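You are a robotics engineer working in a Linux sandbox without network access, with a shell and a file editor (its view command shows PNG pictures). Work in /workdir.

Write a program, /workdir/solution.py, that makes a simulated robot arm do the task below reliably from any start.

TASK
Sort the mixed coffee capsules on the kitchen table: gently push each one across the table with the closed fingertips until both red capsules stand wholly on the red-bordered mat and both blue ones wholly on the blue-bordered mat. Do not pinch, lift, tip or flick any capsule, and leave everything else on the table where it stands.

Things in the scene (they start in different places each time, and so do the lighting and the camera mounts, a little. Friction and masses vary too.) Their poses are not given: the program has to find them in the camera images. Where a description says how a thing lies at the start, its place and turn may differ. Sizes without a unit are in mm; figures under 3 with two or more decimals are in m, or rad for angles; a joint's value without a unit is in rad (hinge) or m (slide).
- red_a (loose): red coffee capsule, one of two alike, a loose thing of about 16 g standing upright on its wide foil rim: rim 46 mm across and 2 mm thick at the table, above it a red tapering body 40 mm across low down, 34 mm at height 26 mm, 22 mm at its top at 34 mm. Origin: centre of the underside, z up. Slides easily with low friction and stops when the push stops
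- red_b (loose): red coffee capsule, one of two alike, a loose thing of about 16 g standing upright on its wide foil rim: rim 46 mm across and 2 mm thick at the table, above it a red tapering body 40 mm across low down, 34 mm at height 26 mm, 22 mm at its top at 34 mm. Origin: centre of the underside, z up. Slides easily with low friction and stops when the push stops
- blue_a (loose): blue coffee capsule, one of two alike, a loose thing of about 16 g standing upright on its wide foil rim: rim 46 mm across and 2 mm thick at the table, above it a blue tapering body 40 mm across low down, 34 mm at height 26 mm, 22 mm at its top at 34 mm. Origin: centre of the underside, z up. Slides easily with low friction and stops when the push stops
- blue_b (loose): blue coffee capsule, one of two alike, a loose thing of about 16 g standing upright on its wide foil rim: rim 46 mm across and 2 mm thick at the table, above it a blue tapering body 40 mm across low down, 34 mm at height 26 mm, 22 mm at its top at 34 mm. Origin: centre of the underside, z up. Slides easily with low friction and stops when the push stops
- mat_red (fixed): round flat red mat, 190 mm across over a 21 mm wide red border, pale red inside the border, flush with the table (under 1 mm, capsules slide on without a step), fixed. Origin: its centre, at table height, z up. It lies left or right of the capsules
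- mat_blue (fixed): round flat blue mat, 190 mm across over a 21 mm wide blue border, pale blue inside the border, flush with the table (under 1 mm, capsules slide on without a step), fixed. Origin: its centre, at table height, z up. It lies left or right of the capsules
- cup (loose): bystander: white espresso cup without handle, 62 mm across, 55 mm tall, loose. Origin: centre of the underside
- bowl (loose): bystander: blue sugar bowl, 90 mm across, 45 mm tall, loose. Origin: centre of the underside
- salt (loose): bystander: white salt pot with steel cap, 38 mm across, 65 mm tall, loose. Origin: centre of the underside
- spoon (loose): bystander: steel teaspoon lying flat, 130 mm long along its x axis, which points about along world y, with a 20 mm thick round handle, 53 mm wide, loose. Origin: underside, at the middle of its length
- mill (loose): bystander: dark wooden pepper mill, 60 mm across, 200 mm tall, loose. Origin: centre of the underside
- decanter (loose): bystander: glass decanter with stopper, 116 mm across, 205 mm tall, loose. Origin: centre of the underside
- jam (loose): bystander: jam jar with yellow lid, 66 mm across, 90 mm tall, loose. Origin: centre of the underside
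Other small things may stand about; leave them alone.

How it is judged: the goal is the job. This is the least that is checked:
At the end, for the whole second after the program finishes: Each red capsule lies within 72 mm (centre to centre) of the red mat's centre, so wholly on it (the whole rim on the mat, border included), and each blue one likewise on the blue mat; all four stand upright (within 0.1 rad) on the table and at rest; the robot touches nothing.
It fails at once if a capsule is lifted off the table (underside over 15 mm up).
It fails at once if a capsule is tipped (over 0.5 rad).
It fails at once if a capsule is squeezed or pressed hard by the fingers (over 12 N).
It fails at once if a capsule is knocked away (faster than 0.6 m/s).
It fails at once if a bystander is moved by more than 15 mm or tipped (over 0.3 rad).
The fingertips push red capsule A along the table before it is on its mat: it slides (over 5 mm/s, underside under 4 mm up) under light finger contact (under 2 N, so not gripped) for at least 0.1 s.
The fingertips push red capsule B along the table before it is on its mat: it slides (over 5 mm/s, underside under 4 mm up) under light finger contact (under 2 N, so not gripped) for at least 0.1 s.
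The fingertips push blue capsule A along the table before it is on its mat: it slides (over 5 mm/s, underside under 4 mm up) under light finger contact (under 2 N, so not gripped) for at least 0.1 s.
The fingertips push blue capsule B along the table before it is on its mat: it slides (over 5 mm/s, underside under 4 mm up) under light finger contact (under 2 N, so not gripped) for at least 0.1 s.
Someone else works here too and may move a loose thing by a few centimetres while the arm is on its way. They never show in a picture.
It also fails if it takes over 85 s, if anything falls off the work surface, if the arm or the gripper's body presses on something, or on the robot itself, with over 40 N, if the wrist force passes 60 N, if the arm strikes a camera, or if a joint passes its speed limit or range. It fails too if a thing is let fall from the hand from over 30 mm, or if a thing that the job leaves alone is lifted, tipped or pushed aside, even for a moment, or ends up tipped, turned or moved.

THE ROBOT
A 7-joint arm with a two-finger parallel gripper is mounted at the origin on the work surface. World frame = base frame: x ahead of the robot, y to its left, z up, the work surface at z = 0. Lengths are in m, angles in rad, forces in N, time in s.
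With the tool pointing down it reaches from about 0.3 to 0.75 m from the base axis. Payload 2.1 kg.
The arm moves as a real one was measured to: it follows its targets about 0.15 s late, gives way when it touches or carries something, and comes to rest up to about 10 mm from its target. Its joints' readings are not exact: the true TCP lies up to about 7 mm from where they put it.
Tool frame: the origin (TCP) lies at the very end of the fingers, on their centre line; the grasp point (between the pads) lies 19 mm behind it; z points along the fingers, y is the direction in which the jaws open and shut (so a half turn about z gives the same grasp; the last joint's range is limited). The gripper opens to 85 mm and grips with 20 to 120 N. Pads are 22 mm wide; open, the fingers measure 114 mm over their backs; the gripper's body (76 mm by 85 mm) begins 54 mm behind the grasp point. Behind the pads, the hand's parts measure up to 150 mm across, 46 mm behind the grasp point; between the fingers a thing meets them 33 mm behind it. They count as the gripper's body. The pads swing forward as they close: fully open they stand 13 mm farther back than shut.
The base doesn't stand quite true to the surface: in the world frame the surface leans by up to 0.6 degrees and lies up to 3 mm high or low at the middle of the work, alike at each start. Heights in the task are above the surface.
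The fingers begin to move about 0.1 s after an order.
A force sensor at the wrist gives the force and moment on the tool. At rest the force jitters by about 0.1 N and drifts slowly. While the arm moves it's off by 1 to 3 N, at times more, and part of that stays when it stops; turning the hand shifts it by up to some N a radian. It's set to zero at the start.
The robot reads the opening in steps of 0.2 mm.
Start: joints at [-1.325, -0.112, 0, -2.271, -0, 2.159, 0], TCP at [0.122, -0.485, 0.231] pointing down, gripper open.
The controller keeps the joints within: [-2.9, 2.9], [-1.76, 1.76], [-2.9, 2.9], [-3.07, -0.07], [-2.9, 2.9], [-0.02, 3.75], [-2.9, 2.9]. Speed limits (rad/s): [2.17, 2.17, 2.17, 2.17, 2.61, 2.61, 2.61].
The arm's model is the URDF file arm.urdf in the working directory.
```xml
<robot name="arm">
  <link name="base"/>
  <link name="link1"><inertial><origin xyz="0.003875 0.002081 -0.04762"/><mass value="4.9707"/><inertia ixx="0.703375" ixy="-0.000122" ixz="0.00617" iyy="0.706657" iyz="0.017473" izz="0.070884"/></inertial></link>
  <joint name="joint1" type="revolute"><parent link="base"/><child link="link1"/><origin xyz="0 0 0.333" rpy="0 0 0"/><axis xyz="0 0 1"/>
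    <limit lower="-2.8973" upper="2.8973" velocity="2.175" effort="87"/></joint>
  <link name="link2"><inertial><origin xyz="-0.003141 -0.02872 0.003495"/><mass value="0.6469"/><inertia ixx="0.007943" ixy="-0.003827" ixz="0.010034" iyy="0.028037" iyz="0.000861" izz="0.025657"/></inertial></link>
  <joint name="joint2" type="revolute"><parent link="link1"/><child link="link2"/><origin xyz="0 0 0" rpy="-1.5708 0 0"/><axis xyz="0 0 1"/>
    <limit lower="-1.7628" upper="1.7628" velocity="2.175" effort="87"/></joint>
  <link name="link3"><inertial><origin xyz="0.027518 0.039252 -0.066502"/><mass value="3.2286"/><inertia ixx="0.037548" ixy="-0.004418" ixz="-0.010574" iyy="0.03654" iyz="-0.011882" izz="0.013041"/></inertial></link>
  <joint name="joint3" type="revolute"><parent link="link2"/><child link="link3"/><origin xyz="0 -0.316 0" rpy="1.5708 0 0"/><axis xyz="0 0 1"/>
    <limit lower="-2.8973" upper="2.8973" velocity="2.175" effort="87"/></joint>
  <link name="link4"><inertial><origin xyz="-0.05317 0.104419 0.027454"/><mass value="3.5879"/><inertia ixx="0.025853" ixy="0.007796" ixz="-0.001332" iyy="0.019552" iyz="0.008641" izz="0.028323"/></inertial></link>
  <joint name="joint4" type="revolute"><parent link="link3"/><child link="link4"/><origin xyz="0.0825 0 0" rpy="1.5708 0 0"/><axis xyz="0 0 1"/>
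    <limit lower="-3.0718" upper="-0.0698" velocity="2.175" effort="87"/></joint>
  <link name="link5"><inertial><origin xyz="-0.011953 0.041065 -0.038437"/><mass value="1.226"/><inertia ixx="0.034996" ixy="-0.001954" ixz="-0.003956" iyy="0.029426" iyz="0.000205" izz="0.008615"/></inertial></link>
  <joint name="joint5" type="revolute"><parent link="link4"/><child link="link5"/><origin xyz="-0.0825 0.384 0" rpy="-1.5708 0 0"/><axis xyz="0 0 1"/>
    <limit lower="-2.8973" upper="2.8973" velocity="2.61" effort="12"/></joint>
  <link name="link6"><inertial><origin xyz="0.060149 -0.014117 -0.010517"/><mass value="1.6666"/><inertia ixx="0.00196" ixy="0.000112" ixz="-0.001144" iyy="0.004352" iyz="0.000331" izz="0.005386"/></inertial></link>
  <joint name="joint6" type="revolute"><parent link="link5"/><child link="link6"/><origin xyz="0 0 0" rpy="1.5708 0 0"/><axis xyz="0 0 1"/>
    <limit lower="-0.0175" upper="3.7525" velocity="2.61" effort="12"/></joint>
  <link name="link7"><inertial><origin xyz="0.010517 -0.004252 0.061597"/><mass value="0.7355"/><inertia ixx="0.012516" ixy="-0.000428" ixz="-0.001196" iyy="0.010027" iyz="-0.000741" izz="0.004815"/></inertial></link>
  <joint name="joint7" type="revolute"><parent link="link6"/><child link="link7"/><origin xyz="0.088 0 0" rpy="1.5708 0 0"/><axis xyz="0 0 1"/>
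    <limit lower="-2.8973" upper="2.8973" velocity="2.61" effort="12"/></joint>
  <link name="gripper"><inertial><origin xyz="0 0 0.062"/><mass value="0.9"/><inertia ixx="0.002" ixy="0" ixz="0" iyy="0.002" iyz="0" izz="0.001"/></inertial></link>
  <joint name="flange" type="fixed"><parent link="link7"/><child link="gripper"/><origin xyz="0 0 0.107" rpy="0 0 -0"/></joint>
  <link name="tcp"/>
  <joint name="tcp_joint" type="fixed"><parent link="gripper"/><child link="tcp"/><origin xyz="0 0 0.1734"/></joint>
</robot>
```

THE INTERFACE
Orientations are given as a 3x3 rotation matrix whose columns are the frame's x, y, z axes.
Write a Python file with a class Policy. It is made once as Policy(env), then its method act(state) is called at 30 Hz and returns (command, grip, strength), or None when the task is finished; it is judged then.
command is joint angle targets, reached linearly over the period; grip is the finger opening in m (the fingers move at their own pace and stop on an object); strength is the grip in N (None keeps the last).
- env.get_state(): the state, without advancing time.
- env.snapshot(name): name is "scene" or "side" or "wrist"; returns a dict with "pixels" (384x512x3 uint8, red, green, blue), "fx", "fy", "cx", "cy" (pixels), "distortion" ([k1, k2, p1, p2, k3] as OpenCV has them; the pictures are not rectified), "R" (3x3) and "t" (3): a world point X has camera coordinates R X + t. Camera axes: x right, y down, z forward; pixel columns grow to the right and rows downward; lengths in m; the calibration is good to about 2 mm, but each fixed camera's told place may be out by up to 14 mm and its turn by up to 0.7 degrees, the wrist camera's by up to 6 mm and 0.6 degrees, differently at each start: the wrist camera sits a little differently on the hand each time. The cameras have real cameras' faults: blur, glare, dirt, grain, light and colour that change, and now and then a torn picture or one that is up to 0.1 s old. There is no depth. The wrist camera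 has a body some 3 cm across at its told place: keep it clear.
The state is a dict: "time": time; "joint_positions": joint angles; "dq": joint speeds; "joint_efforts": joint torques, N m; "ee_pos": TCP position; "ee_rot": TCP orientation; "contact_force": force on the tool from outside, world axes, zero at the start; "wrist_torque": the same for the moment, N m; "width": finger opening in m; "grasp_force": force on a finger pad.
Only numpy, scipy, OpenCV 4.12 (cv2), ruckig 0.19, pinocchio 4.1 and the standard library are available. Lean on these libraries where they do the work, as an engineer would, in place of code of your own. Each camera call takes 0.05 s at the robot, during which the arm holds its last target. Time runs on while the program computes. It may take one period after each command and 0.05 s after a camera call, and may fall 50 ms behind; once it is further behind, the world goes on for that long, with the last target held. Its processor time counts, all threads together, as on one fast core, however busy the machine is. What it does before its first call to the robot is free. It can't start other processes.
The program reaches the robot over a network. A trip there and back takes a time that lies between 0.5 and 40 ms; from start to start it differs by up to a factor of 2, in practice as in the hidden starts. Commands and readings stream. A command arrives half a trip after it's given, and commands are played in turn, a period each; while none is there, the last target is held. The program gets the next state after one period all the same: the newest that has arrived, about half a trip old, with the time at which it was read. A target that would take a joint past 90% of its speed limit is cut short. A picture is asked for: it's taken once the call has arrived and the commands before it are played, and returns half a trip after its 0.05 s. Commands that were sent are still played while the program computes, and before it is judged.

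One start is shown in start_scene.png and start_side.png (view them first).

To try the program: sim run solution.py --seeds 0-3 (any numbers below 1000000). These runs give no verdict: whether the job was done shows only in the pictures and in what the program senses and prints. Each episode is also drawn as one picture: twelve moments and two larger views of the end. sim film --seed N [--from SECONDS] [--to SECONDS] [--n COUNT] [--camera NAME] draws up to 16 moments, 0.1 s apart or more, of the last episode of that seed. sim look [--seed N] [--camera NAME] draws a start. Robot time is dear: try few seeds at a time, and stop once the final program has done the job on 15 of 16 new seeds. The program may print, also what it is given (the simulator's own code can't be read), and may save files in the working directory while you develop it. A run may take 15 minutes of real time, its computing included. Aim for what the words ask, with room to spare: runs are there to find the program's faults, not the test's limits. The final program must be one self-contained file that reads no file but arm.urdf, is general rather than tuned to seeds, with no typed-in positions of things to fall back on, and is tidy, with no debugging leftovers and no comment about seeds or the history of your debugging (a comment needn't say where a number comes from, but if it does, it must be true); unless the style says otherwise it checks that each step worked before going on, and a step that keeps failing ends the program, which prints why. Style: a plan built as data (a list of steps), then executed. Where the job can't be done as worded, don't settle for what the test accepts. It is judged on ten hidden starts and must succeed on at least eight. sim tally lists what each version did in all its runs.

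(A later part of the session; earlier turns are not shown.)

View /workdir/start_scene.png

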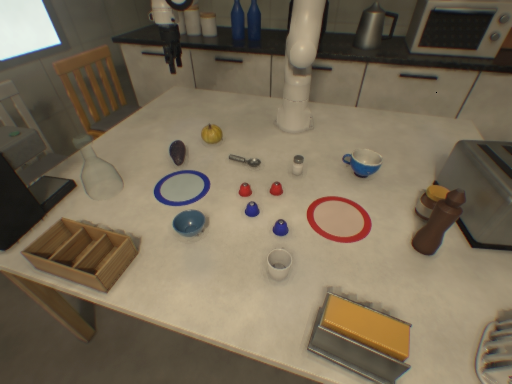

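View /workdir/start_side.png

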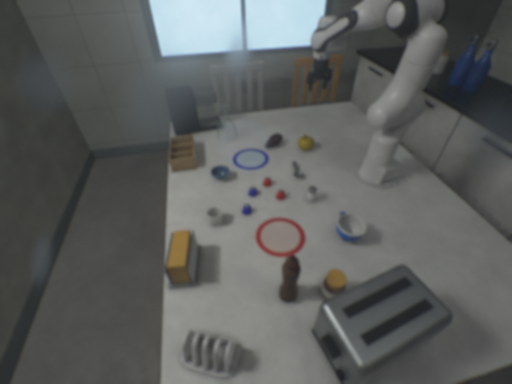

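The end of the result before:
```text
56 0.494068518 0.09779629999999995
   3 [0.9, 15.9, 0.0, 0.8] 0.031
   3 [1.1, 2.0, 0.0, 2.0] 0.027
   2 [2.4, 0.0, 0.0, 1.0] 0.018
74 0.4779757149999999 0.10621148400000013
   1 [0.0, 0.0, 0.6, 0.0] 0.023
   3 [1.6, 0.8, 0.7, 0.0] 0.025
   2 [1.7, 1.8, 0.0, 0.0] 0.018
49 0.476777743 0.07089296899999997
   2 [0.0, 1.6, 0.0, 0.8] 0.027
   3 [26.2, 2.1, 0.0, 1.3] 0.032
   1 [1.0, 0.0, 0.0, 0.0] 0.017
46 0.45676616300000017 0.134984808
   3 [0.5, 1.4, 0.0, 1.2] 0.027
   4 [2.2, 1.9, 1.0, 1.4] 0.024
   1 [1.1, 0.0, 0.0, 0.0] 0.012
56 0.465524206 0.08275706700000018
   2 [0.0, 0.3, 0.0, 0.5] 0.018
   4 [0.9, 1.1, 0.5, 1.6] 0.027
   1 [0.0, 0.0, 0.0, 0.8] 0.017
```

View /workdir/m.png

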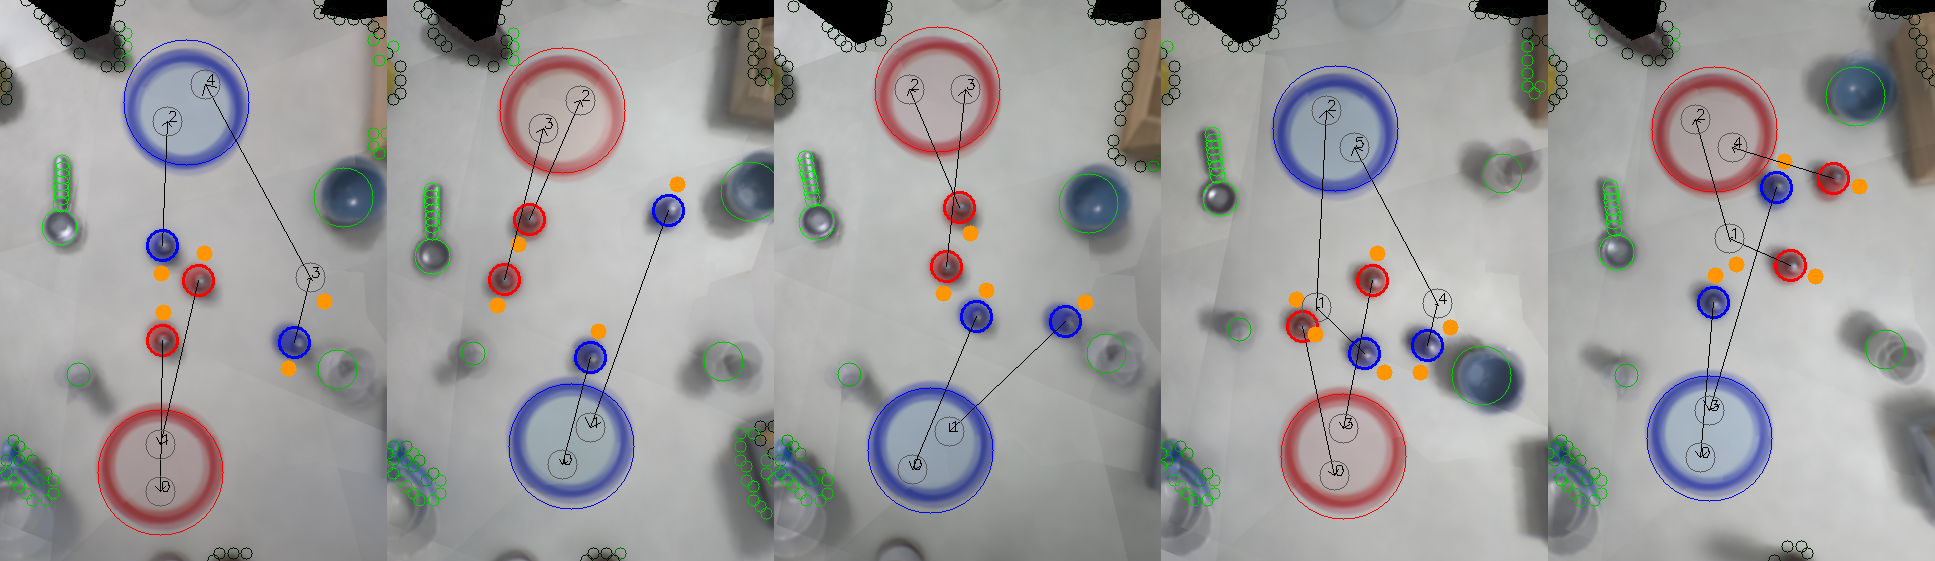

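```bash
cd /workdir; cat > tail.py <<'E'


import pickle, time as _t
_L={'shots':[], 'log':[], 'ev':[], 'plans':[]}
_look=Arm.look
def look(self):
    env=self.env
    class Env:
        def snapshot(s,n): s.shot=env.snapshot(n); return s.shot
        def get_state(s): return env.get_state()
    self.env=Env(); v=_look(self); _L['shots'].append((self.env.shot,env.get_state(),self.position,self.yaw)); self.env=env
    return v
Arm.look=look
_loc=Table.locate
def locate(self,view,c,guess,search):
    r=_loc(self,view,c,guess,search)
    if search==0.016:
        rel=view.hand[:2,:2].T@(r[0]-view.hand[:2,3]); _L['ev'].append(f'{rel[0]*1e3:.0f},{rel[1]*1e3:.0f},z{view.hand[2,3]*1e3:.0f},m{r[2]:.1f}')
    return r
Table.locate=locate
_pj=plan_job
def plan_job(t):
    p=_pj(t); _L['plans'].append(pickle.dumps(([(c.colour,c.xy) for c in t.capsules],[(b.name,b.xy,b.handle) for b in t.bystanders],t.clutter,t.mats,[(s.start,s.end) for s in p if isinstance(s,Push)]))); print('plan',len(p)-1); return p
_run=Push.run
def run(self,job):
    t0=job.arm.state['time']; _L['ev']=[]; g=clearance(self.start,self.end,job.table.obstacles_for(self.capsule))[0]
    try: yield from _run(self,job)
    finally: print(f"{t0:.1f}-{job.arm.state['time']:.1f} {self.capsule.colour} {np.round(self.start*1e3)}->{np.round(self.end*1e3)} gap {g*1e3:.0f} err {np.round((self.capsule.xy-self.end)*1e3)}",*_L['ev'])
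Push.run=run
_act=Policy.act
def act(self,st):
    r=_act(self,st); a=self.arm
    _L['log'].append((st,a.q,a.position,a.resting_force,self.rig.pose(np.array(st['joint_positions']))[:3,3]))
    if r is None:
        _L['rig']=(self.rig.told_mount,self.rig.mount,self.rig.plane,self.rig.joint_offsets); pickle.dump(_L,open(f'data/r_{_t.time_ns()}.pkl','wb'))
        print('max dF',max([length(s['contact_force']-f) for s,_,_,f,_ in _L['log'] if f is not None]+[0]),'min z',min(l[4][2] for l in _L['log']))
    return r
Policy.act=act
E
cat solution.py tail.py > dev.py; sim run dev.py --seeds 8
```

```text
seed 8: ran (51.8 s, 0.84 s of it while the program computed)
  peaks (forces smoothed over 0.04 s; joint_speed as a share of its limit): {'wrist_N': 3.94, 'joint_speed': 0.56}; upsets: ['red_a was moved 16 mm at 10.0 s']
  printed:
    plan 5
    7.5-17.1 red [504.  89.]->[501. 317.] gap 30 err [ 4. -1.] 0,-38,z15,m0.8 0,-29,z14,m0.8 1,-29,z14,m0.8 2,-29,z14,m0.9 2,-30,z14,m0.9 1,-29,z14,m0.9 2,-29,z14,m0.8 2,-29,z14,m0.8 2,-29,z14,m0.8
    17.1-18.8 red [559.   1.]->[501. 247.] gap 23 err [  67. -234.]
    Setback at 18.8 s: the red capsule to be pushed has been moved.
    plan 4
    18.8-26.1 red [568.  13.]->[501. 247.] gap 23 err [-3. -4.] 1,-36,z14,m0.8 0,-30,z13,m0.9 -1,-29,z14,m0.8 -2,-29,z14,m0.8 -2,-29,z14,m0.8 -2,-30,z14,m0.9 -2,-30,z14,m0.9 -2,-29,z14,m0.9 -3,-28,z15,m0.8
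    26.1-33.3 blue [505. -51.]->[ 512. -238.] gap 31 err [1. 1.] 1,36,z15,m0.8 1,30,z14,m0.9 1,30,z14,m0.9 1,30,z14,m0.9 1,30,z14,m0.8 1,30,z14,m0.8 -0,29,z14,m0.8 1,30,z14,m0.9
    33.3-39.7 blue [703.  94.]->[727.  -3.] gap 22 err [3. 0.] 2,39,z15,m0.8 0,31,z14,m0.8 2,30,z14,m0.8 1,30,z14,m0.8 1,30,z14,m0.8
    39.7-48.7 blue [730.  -3.]->[ 568. -294.] gap 29 err [ 3. -0.] 2,37,z12,m0.8 0,31,z14,m0.8 2,31,z14,m0.9 2,31,z14,m0.9 2,31,z14,m0.9 1,31,z14,m0.9 1,30,z14,m0.9 1,31,z14,m0.8 2,30,z14,m0.8 1,30,z14,m0.8 1,30,z14,m0.8 1,31,z14,m0.9
    Done. Distances from the mats' centres in mm: red 27, red 46, blue 41, blue 40.
    max dF 2.4217558314042877 min z 0.011358245849310918
seed 8 drawn, picture: /workdir/pics/film_8_8.png
1 run
```

View /workdir/pics/film_8_8.png

```bash
cd /workdir; cat > r1.py <<'E'
import pickle,glob,sys,numpy as np,cv2
np.set_printoptions(precision=1,suppress=True,linewidth=200)
L=pickle.load(open(sorted(glob.glob('data/r_*'))[-1],'rb'))
for st,q,p,f,m in L['log'][::4]:
    if p is not None and 33<st['time']<44: print(f"{st['time']:.2f}",p*1e3,(m-p)*1e3,st['contact_force'])
im=[s[0]['pixels'][...,::-1] for s in L['shots']]; im=[im[i] for i in (5,6,9,13,15,16,-16,-12,-1)]
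cv2.imwrite('m.png',np.vstack([np.hstack(im[i:i+3]) for i in (0,3,6)]))
E
python r1.py
```

View /workdir/m.png

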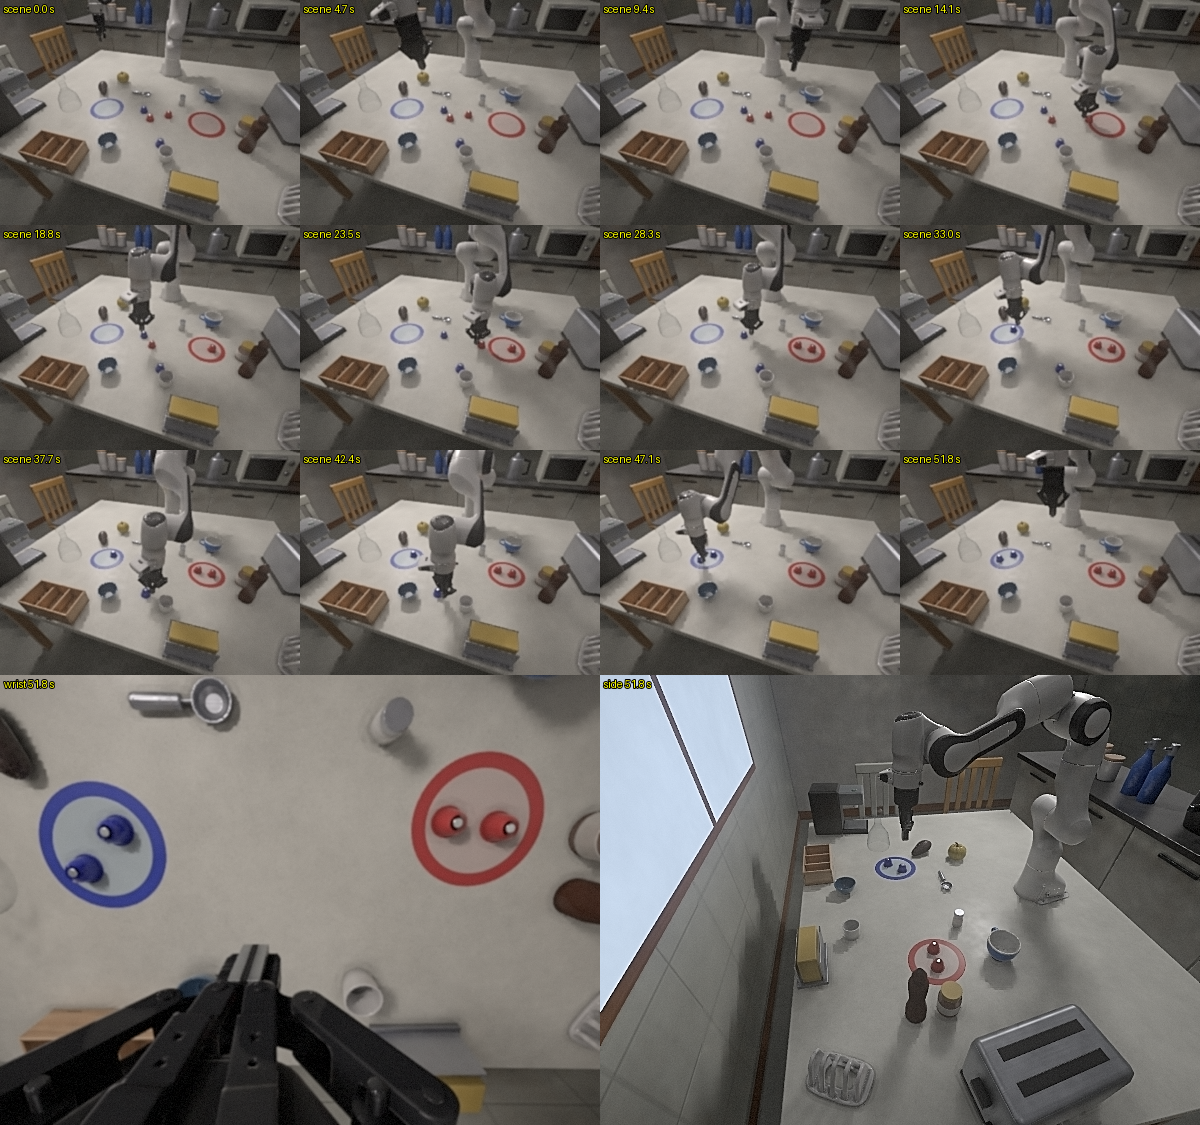

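```text
33.12 [ 511.5 -200.1   87.5] [ 0.4  0.4 -8. ] [1.8 0.2 2.4]
33.26 [ 511.5 -200.1   90. ] [-1.4  1.1  2.8] [2.  0.  1.7]
33.39 [ 513.2 -196.9   90. ] [-4.1 -1.7 -1.7] [ 1.9  0.7 -0.5]
33.52 [ 523.2 -178.6   90. ] [-11.4 -17.8  -3.3] [ 1.1 -1.9 -0.4]
33.66 [ 542.7 -142.6   90. ] [-16.2 -32.2   1. ] [ 2.  -1.3  0.5]
33.79 [567.8 -96.5  90. ] [-18.6 -34.4   2.6] [1.5 0.5 0.7]
33.92 [593.2 -49.8  90. ] [-18.6 -33.    0.5] [ 2.7  1.1 -0. ]
34.06 [618.6  -3.2  90. ] [-18.9 -39.1  -1.2] [ 2.1 -1.   0.2]
34.19 [644.   43.5  90. ] [-18.2 -41.7   0.1] [ 2.4 -0.4 -0.3]
34.33 [668.3  88.2  90. ] [-17.2 -36.1   1.8] [ 3.  -0.2 -0.2]
34.46 [685.1 119.1  90. ] [-10.6 -21.3   1.4] [3.5 2.  1.1]
34.59 [692.3 132.3  90. ] [ -2.8 -10.3  -0.8] [ 3.8  2.2 -0.1]
34.73 [692.9 133.4  90. ] [ 1.2 -5.8 -1.6] [ 2.9  1.1 -0.2]
34.86 [692.9 133.4  90. ] [-0.5 -5.1 -1.3] [ 2.2  0.3 -0.1]
35.05 [692.9 133.4  89.8] [-2.   0.3 -0.4] [2.2 1.2 0.2]
35.18 [692.8 133.4  84.9] [-1.8 -0.1  4.4] [2.2 0.8 0.1]
35.32 [692.4 133.5  71.6] [-1.4 -1.2 13.6] [2.5 0.5 1.6]
35.45 [692.  133.6  54.4] [-2.  -1.6 14.7] [2.1 0.3 0.9]
35.58 [691.6 133.7  37. ] [-1.2 -1.6 12.3] [ 2.9  0.6 -0.5]
35.72 [691.2 133.8  21.9] [-0.4 -1.6 11.4] [ 2.5  0.7 -0.4]
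35.85 [691.1 133.9  14.7] [-0.6 -1.7  5.9] [ 2.6  0.4 -0.8]
35.98 [691.  133.9  14. ] [-1.1 -1.5  1.4] [ 2.3  0.3 -0.7]
36.12 [691.  133.9  14. ] [-0.7 -1.   1.8] [2.4 0.8 0.1]
36.25 [691.1 133.7  14. ] [-1.  -0.8  1.2] [2.5 0.4 0.2]
36.44 [691.6 131.4  14. ] [-1.8  1.4  0.3] [2.2 0.4 0. ]
36.58 [692.8 126.6  14. ] [-2.   5.1  0.9] [ 2.1  1.  -0.1]
36.77 [696.3 119.5  14. ] [-2.6  3.2  0.9] [ 1.6  0.1 -0.1]
36.90 [698.9 109.5  14. ] [-0.8  7.6  0.1] [ 2.7  0.8 -0. ]
37.09 [702.6  98.1  14. ] [-1.5  5.7 -0.2] [2.4 0.5 0.2]
37.23 [705.4  86.4  14. ] [-1.1  7.2  0.8] [ 2.3 -0.1  0.6]
37.36 [708.   74.7  14. ] [-1.5 10.7  0.5] [2.6 0.8 0.3]
37.56 [712.2  63.3  14. ] [-2.3  5.5 -0.4] [0.9 0.3 0.2]
37.69 [714.7  51.6  14. ] [-0.8  9.2  0. ] [3.  1.2 0. ]
37.89 [717.9  41.2  14. ] [-1.4  4.8  0.1] [ 2.7  0.  -0.1]
38.02 [719.8  33.4  14. ] [-0.7  4.4  0.2] [2.7 0.4 0.1]
38.16 [720.9  28.2  14. ] [-0.3  5.7 -0. ] [2.7 0.9 0. ]
38.36 [722.2  26.5  14. ] [-1.2  1.3  0. ] [ 2.1  0.1 -0. ]
38.49 [721.2  30.6  14. ] [ 1.3 -4.   0.3] [ 1.8 -0.1 -0.3]
38.62 [720.5  33.3  14. ] [ 0.6 -1.4 -0.7] [2.4 0.8 0.5]
38.76 [720.5  33.3  14. ] [-0.6  1.8 -1.7] [2.7 0.5 0.1]
38.89 [720.5  33.3  14. ] [-0.5  0.2 -1.6] [ 2.5  0.  -0.3]
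39.08 [720.5  33.3  17.2] [-0.4 -0.1 -4.6] [ 2.4  0.4 -0.3]
39.22 [720.5  33.3  35.4] [  1.1   0.  -18.2] [ 1.9  0.4 -2.4]
39.35 [720.5  33.3  63.9] [  2.4   0.  -24.1] [ 2.9  0.1 -0.5]
39.48 [720.5  33.3  84.9] [  0.9  -0.1 -11.9] [3.  0.1 0.3]
39.62 [720.5  33.3  90. ] [-1.1 -0.2  0.9] [1.7 0.  2.2]
39.75 [720.7  33.3  90. ] [-2.8 -0.2 -1.7] [ 2.   0.5 -0.4]
39.88 [722.6  33.2  90. ] [-3.8 -0.1 -2.9] [ 2.3  0.7 -0.6]
40.02 [727.1  33.2  90. ] [-3.2  0.1  1.6] [2.5 0.8 0.2]
40.15 [733.7  33.1  90. ] [-4.7  0.4  2.5] [ 1.7 -0.3  0.9]
40.28 [740.6  33.   90. ] [-5.2  0.5 -0.4] [ 1.9 -0.3 -0.5]
40.42 [746.   32.9  90. ] [-3.   0.1 -1.5] [ 1.7  0.1 -0.8]
40.55 [748.9  32.8  90. ] [-0.8  0.  -0.1] [ 2.  -1.  -0.3]
40.68 [749.5  32.8  90. ] [0.  0.1 0.7] [ 1.8 -0.4  0.5]
40.82 [749.5  32.8  90. ] [-0.1  0.   0.5] [ 1.6 -0.3 -0.1]
40.95 [749.5  32.8  90. ] [-0.6 -0.1 -0. ] [ 1.4 -0.3  0. ]
41.14 [749.5  32.8  88.4] [-0.5 -0.1  1.5] [ 1.3 -0.3  0. ]
41.27 [749.4  33.   79.3] [-0.9 -0.2  9.2] [ 1.3 -0.3  0.7]
41.41 [749.1  33.1  63. ] [-1.9 -0.5 13.9] [1.3 0.4 1. ]
41.54 [748.9  33.3  45.7] [-1.4 -0.6 11.8] [ 1.1 -0.  -0.6]
41.67 [748.6  33.5  28.7] [-0.3 -0.8 11.9] [1.8 0.  0.4]
41.81 [748.4  33.7  17.2] [-0.3 -0.9  9.1] [ 1.  -0.2 -0.6]
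41.94 [748.4  33.7  14. ] [-0.7 -0.9  2.4] [ 1.5 -0.4 -0.7]
42.08 [748.4  33.7  14. ] [-0.8 -0.9  0.7] [ 1.4 -0.4  0.1]
42.21 [748.4  33.7  14. ] [-0.5 -0.7  0.9] [ 1.7 -0.2  0.3]
42.40 [747.9  32.8  14. ] [-0.   0.3  0.9] [ 1.3 -0.2  0.1]
42.53 [746.1  29.6  14. ] [1.1 3.3 0.3] [1.3 0.  0.5]
42.73 [743.8  23.7  14. ] [ 0.4  3.4 -2.6] [ 1.7 -0.3 -0.3]
42.86 [740.1  15.4  14. ] [ 2.6  4.8 -1.4] [ 1.8  0.  -0.4]
42.99 [734.5   5.4  14. ] [4.9 8.4 0.1] [1.8 0.4 0.3]
43.18 [729.3  -5.5  14. ] [ 1.3  5.9 -0.8] [ 0.6  0.4 -0.3]
43.32 [723.3 -15.8  14. ] [ 3.9  8.1 -0.6] [ 2.  -0.5 -0.2]
43.52 [718.1 -26.7  14. ] [ 1.5  5.5 -0.5] [ 1.3 -0.4 -1. ]
43.65 [712.7 -37.5  14. ] [ 3.5  6.8 -0.1] [ 1.1 -0.5  0.1]
43.78 [706.6 -47.8  14. ] [ 5.7  9.6 -0.2] [1.2 0.6 0.2]
43.98 [702.2 -59.1  14. ] [ 1.7  6.4 -0.7] [ 0.2  0.5 -0.4]
```

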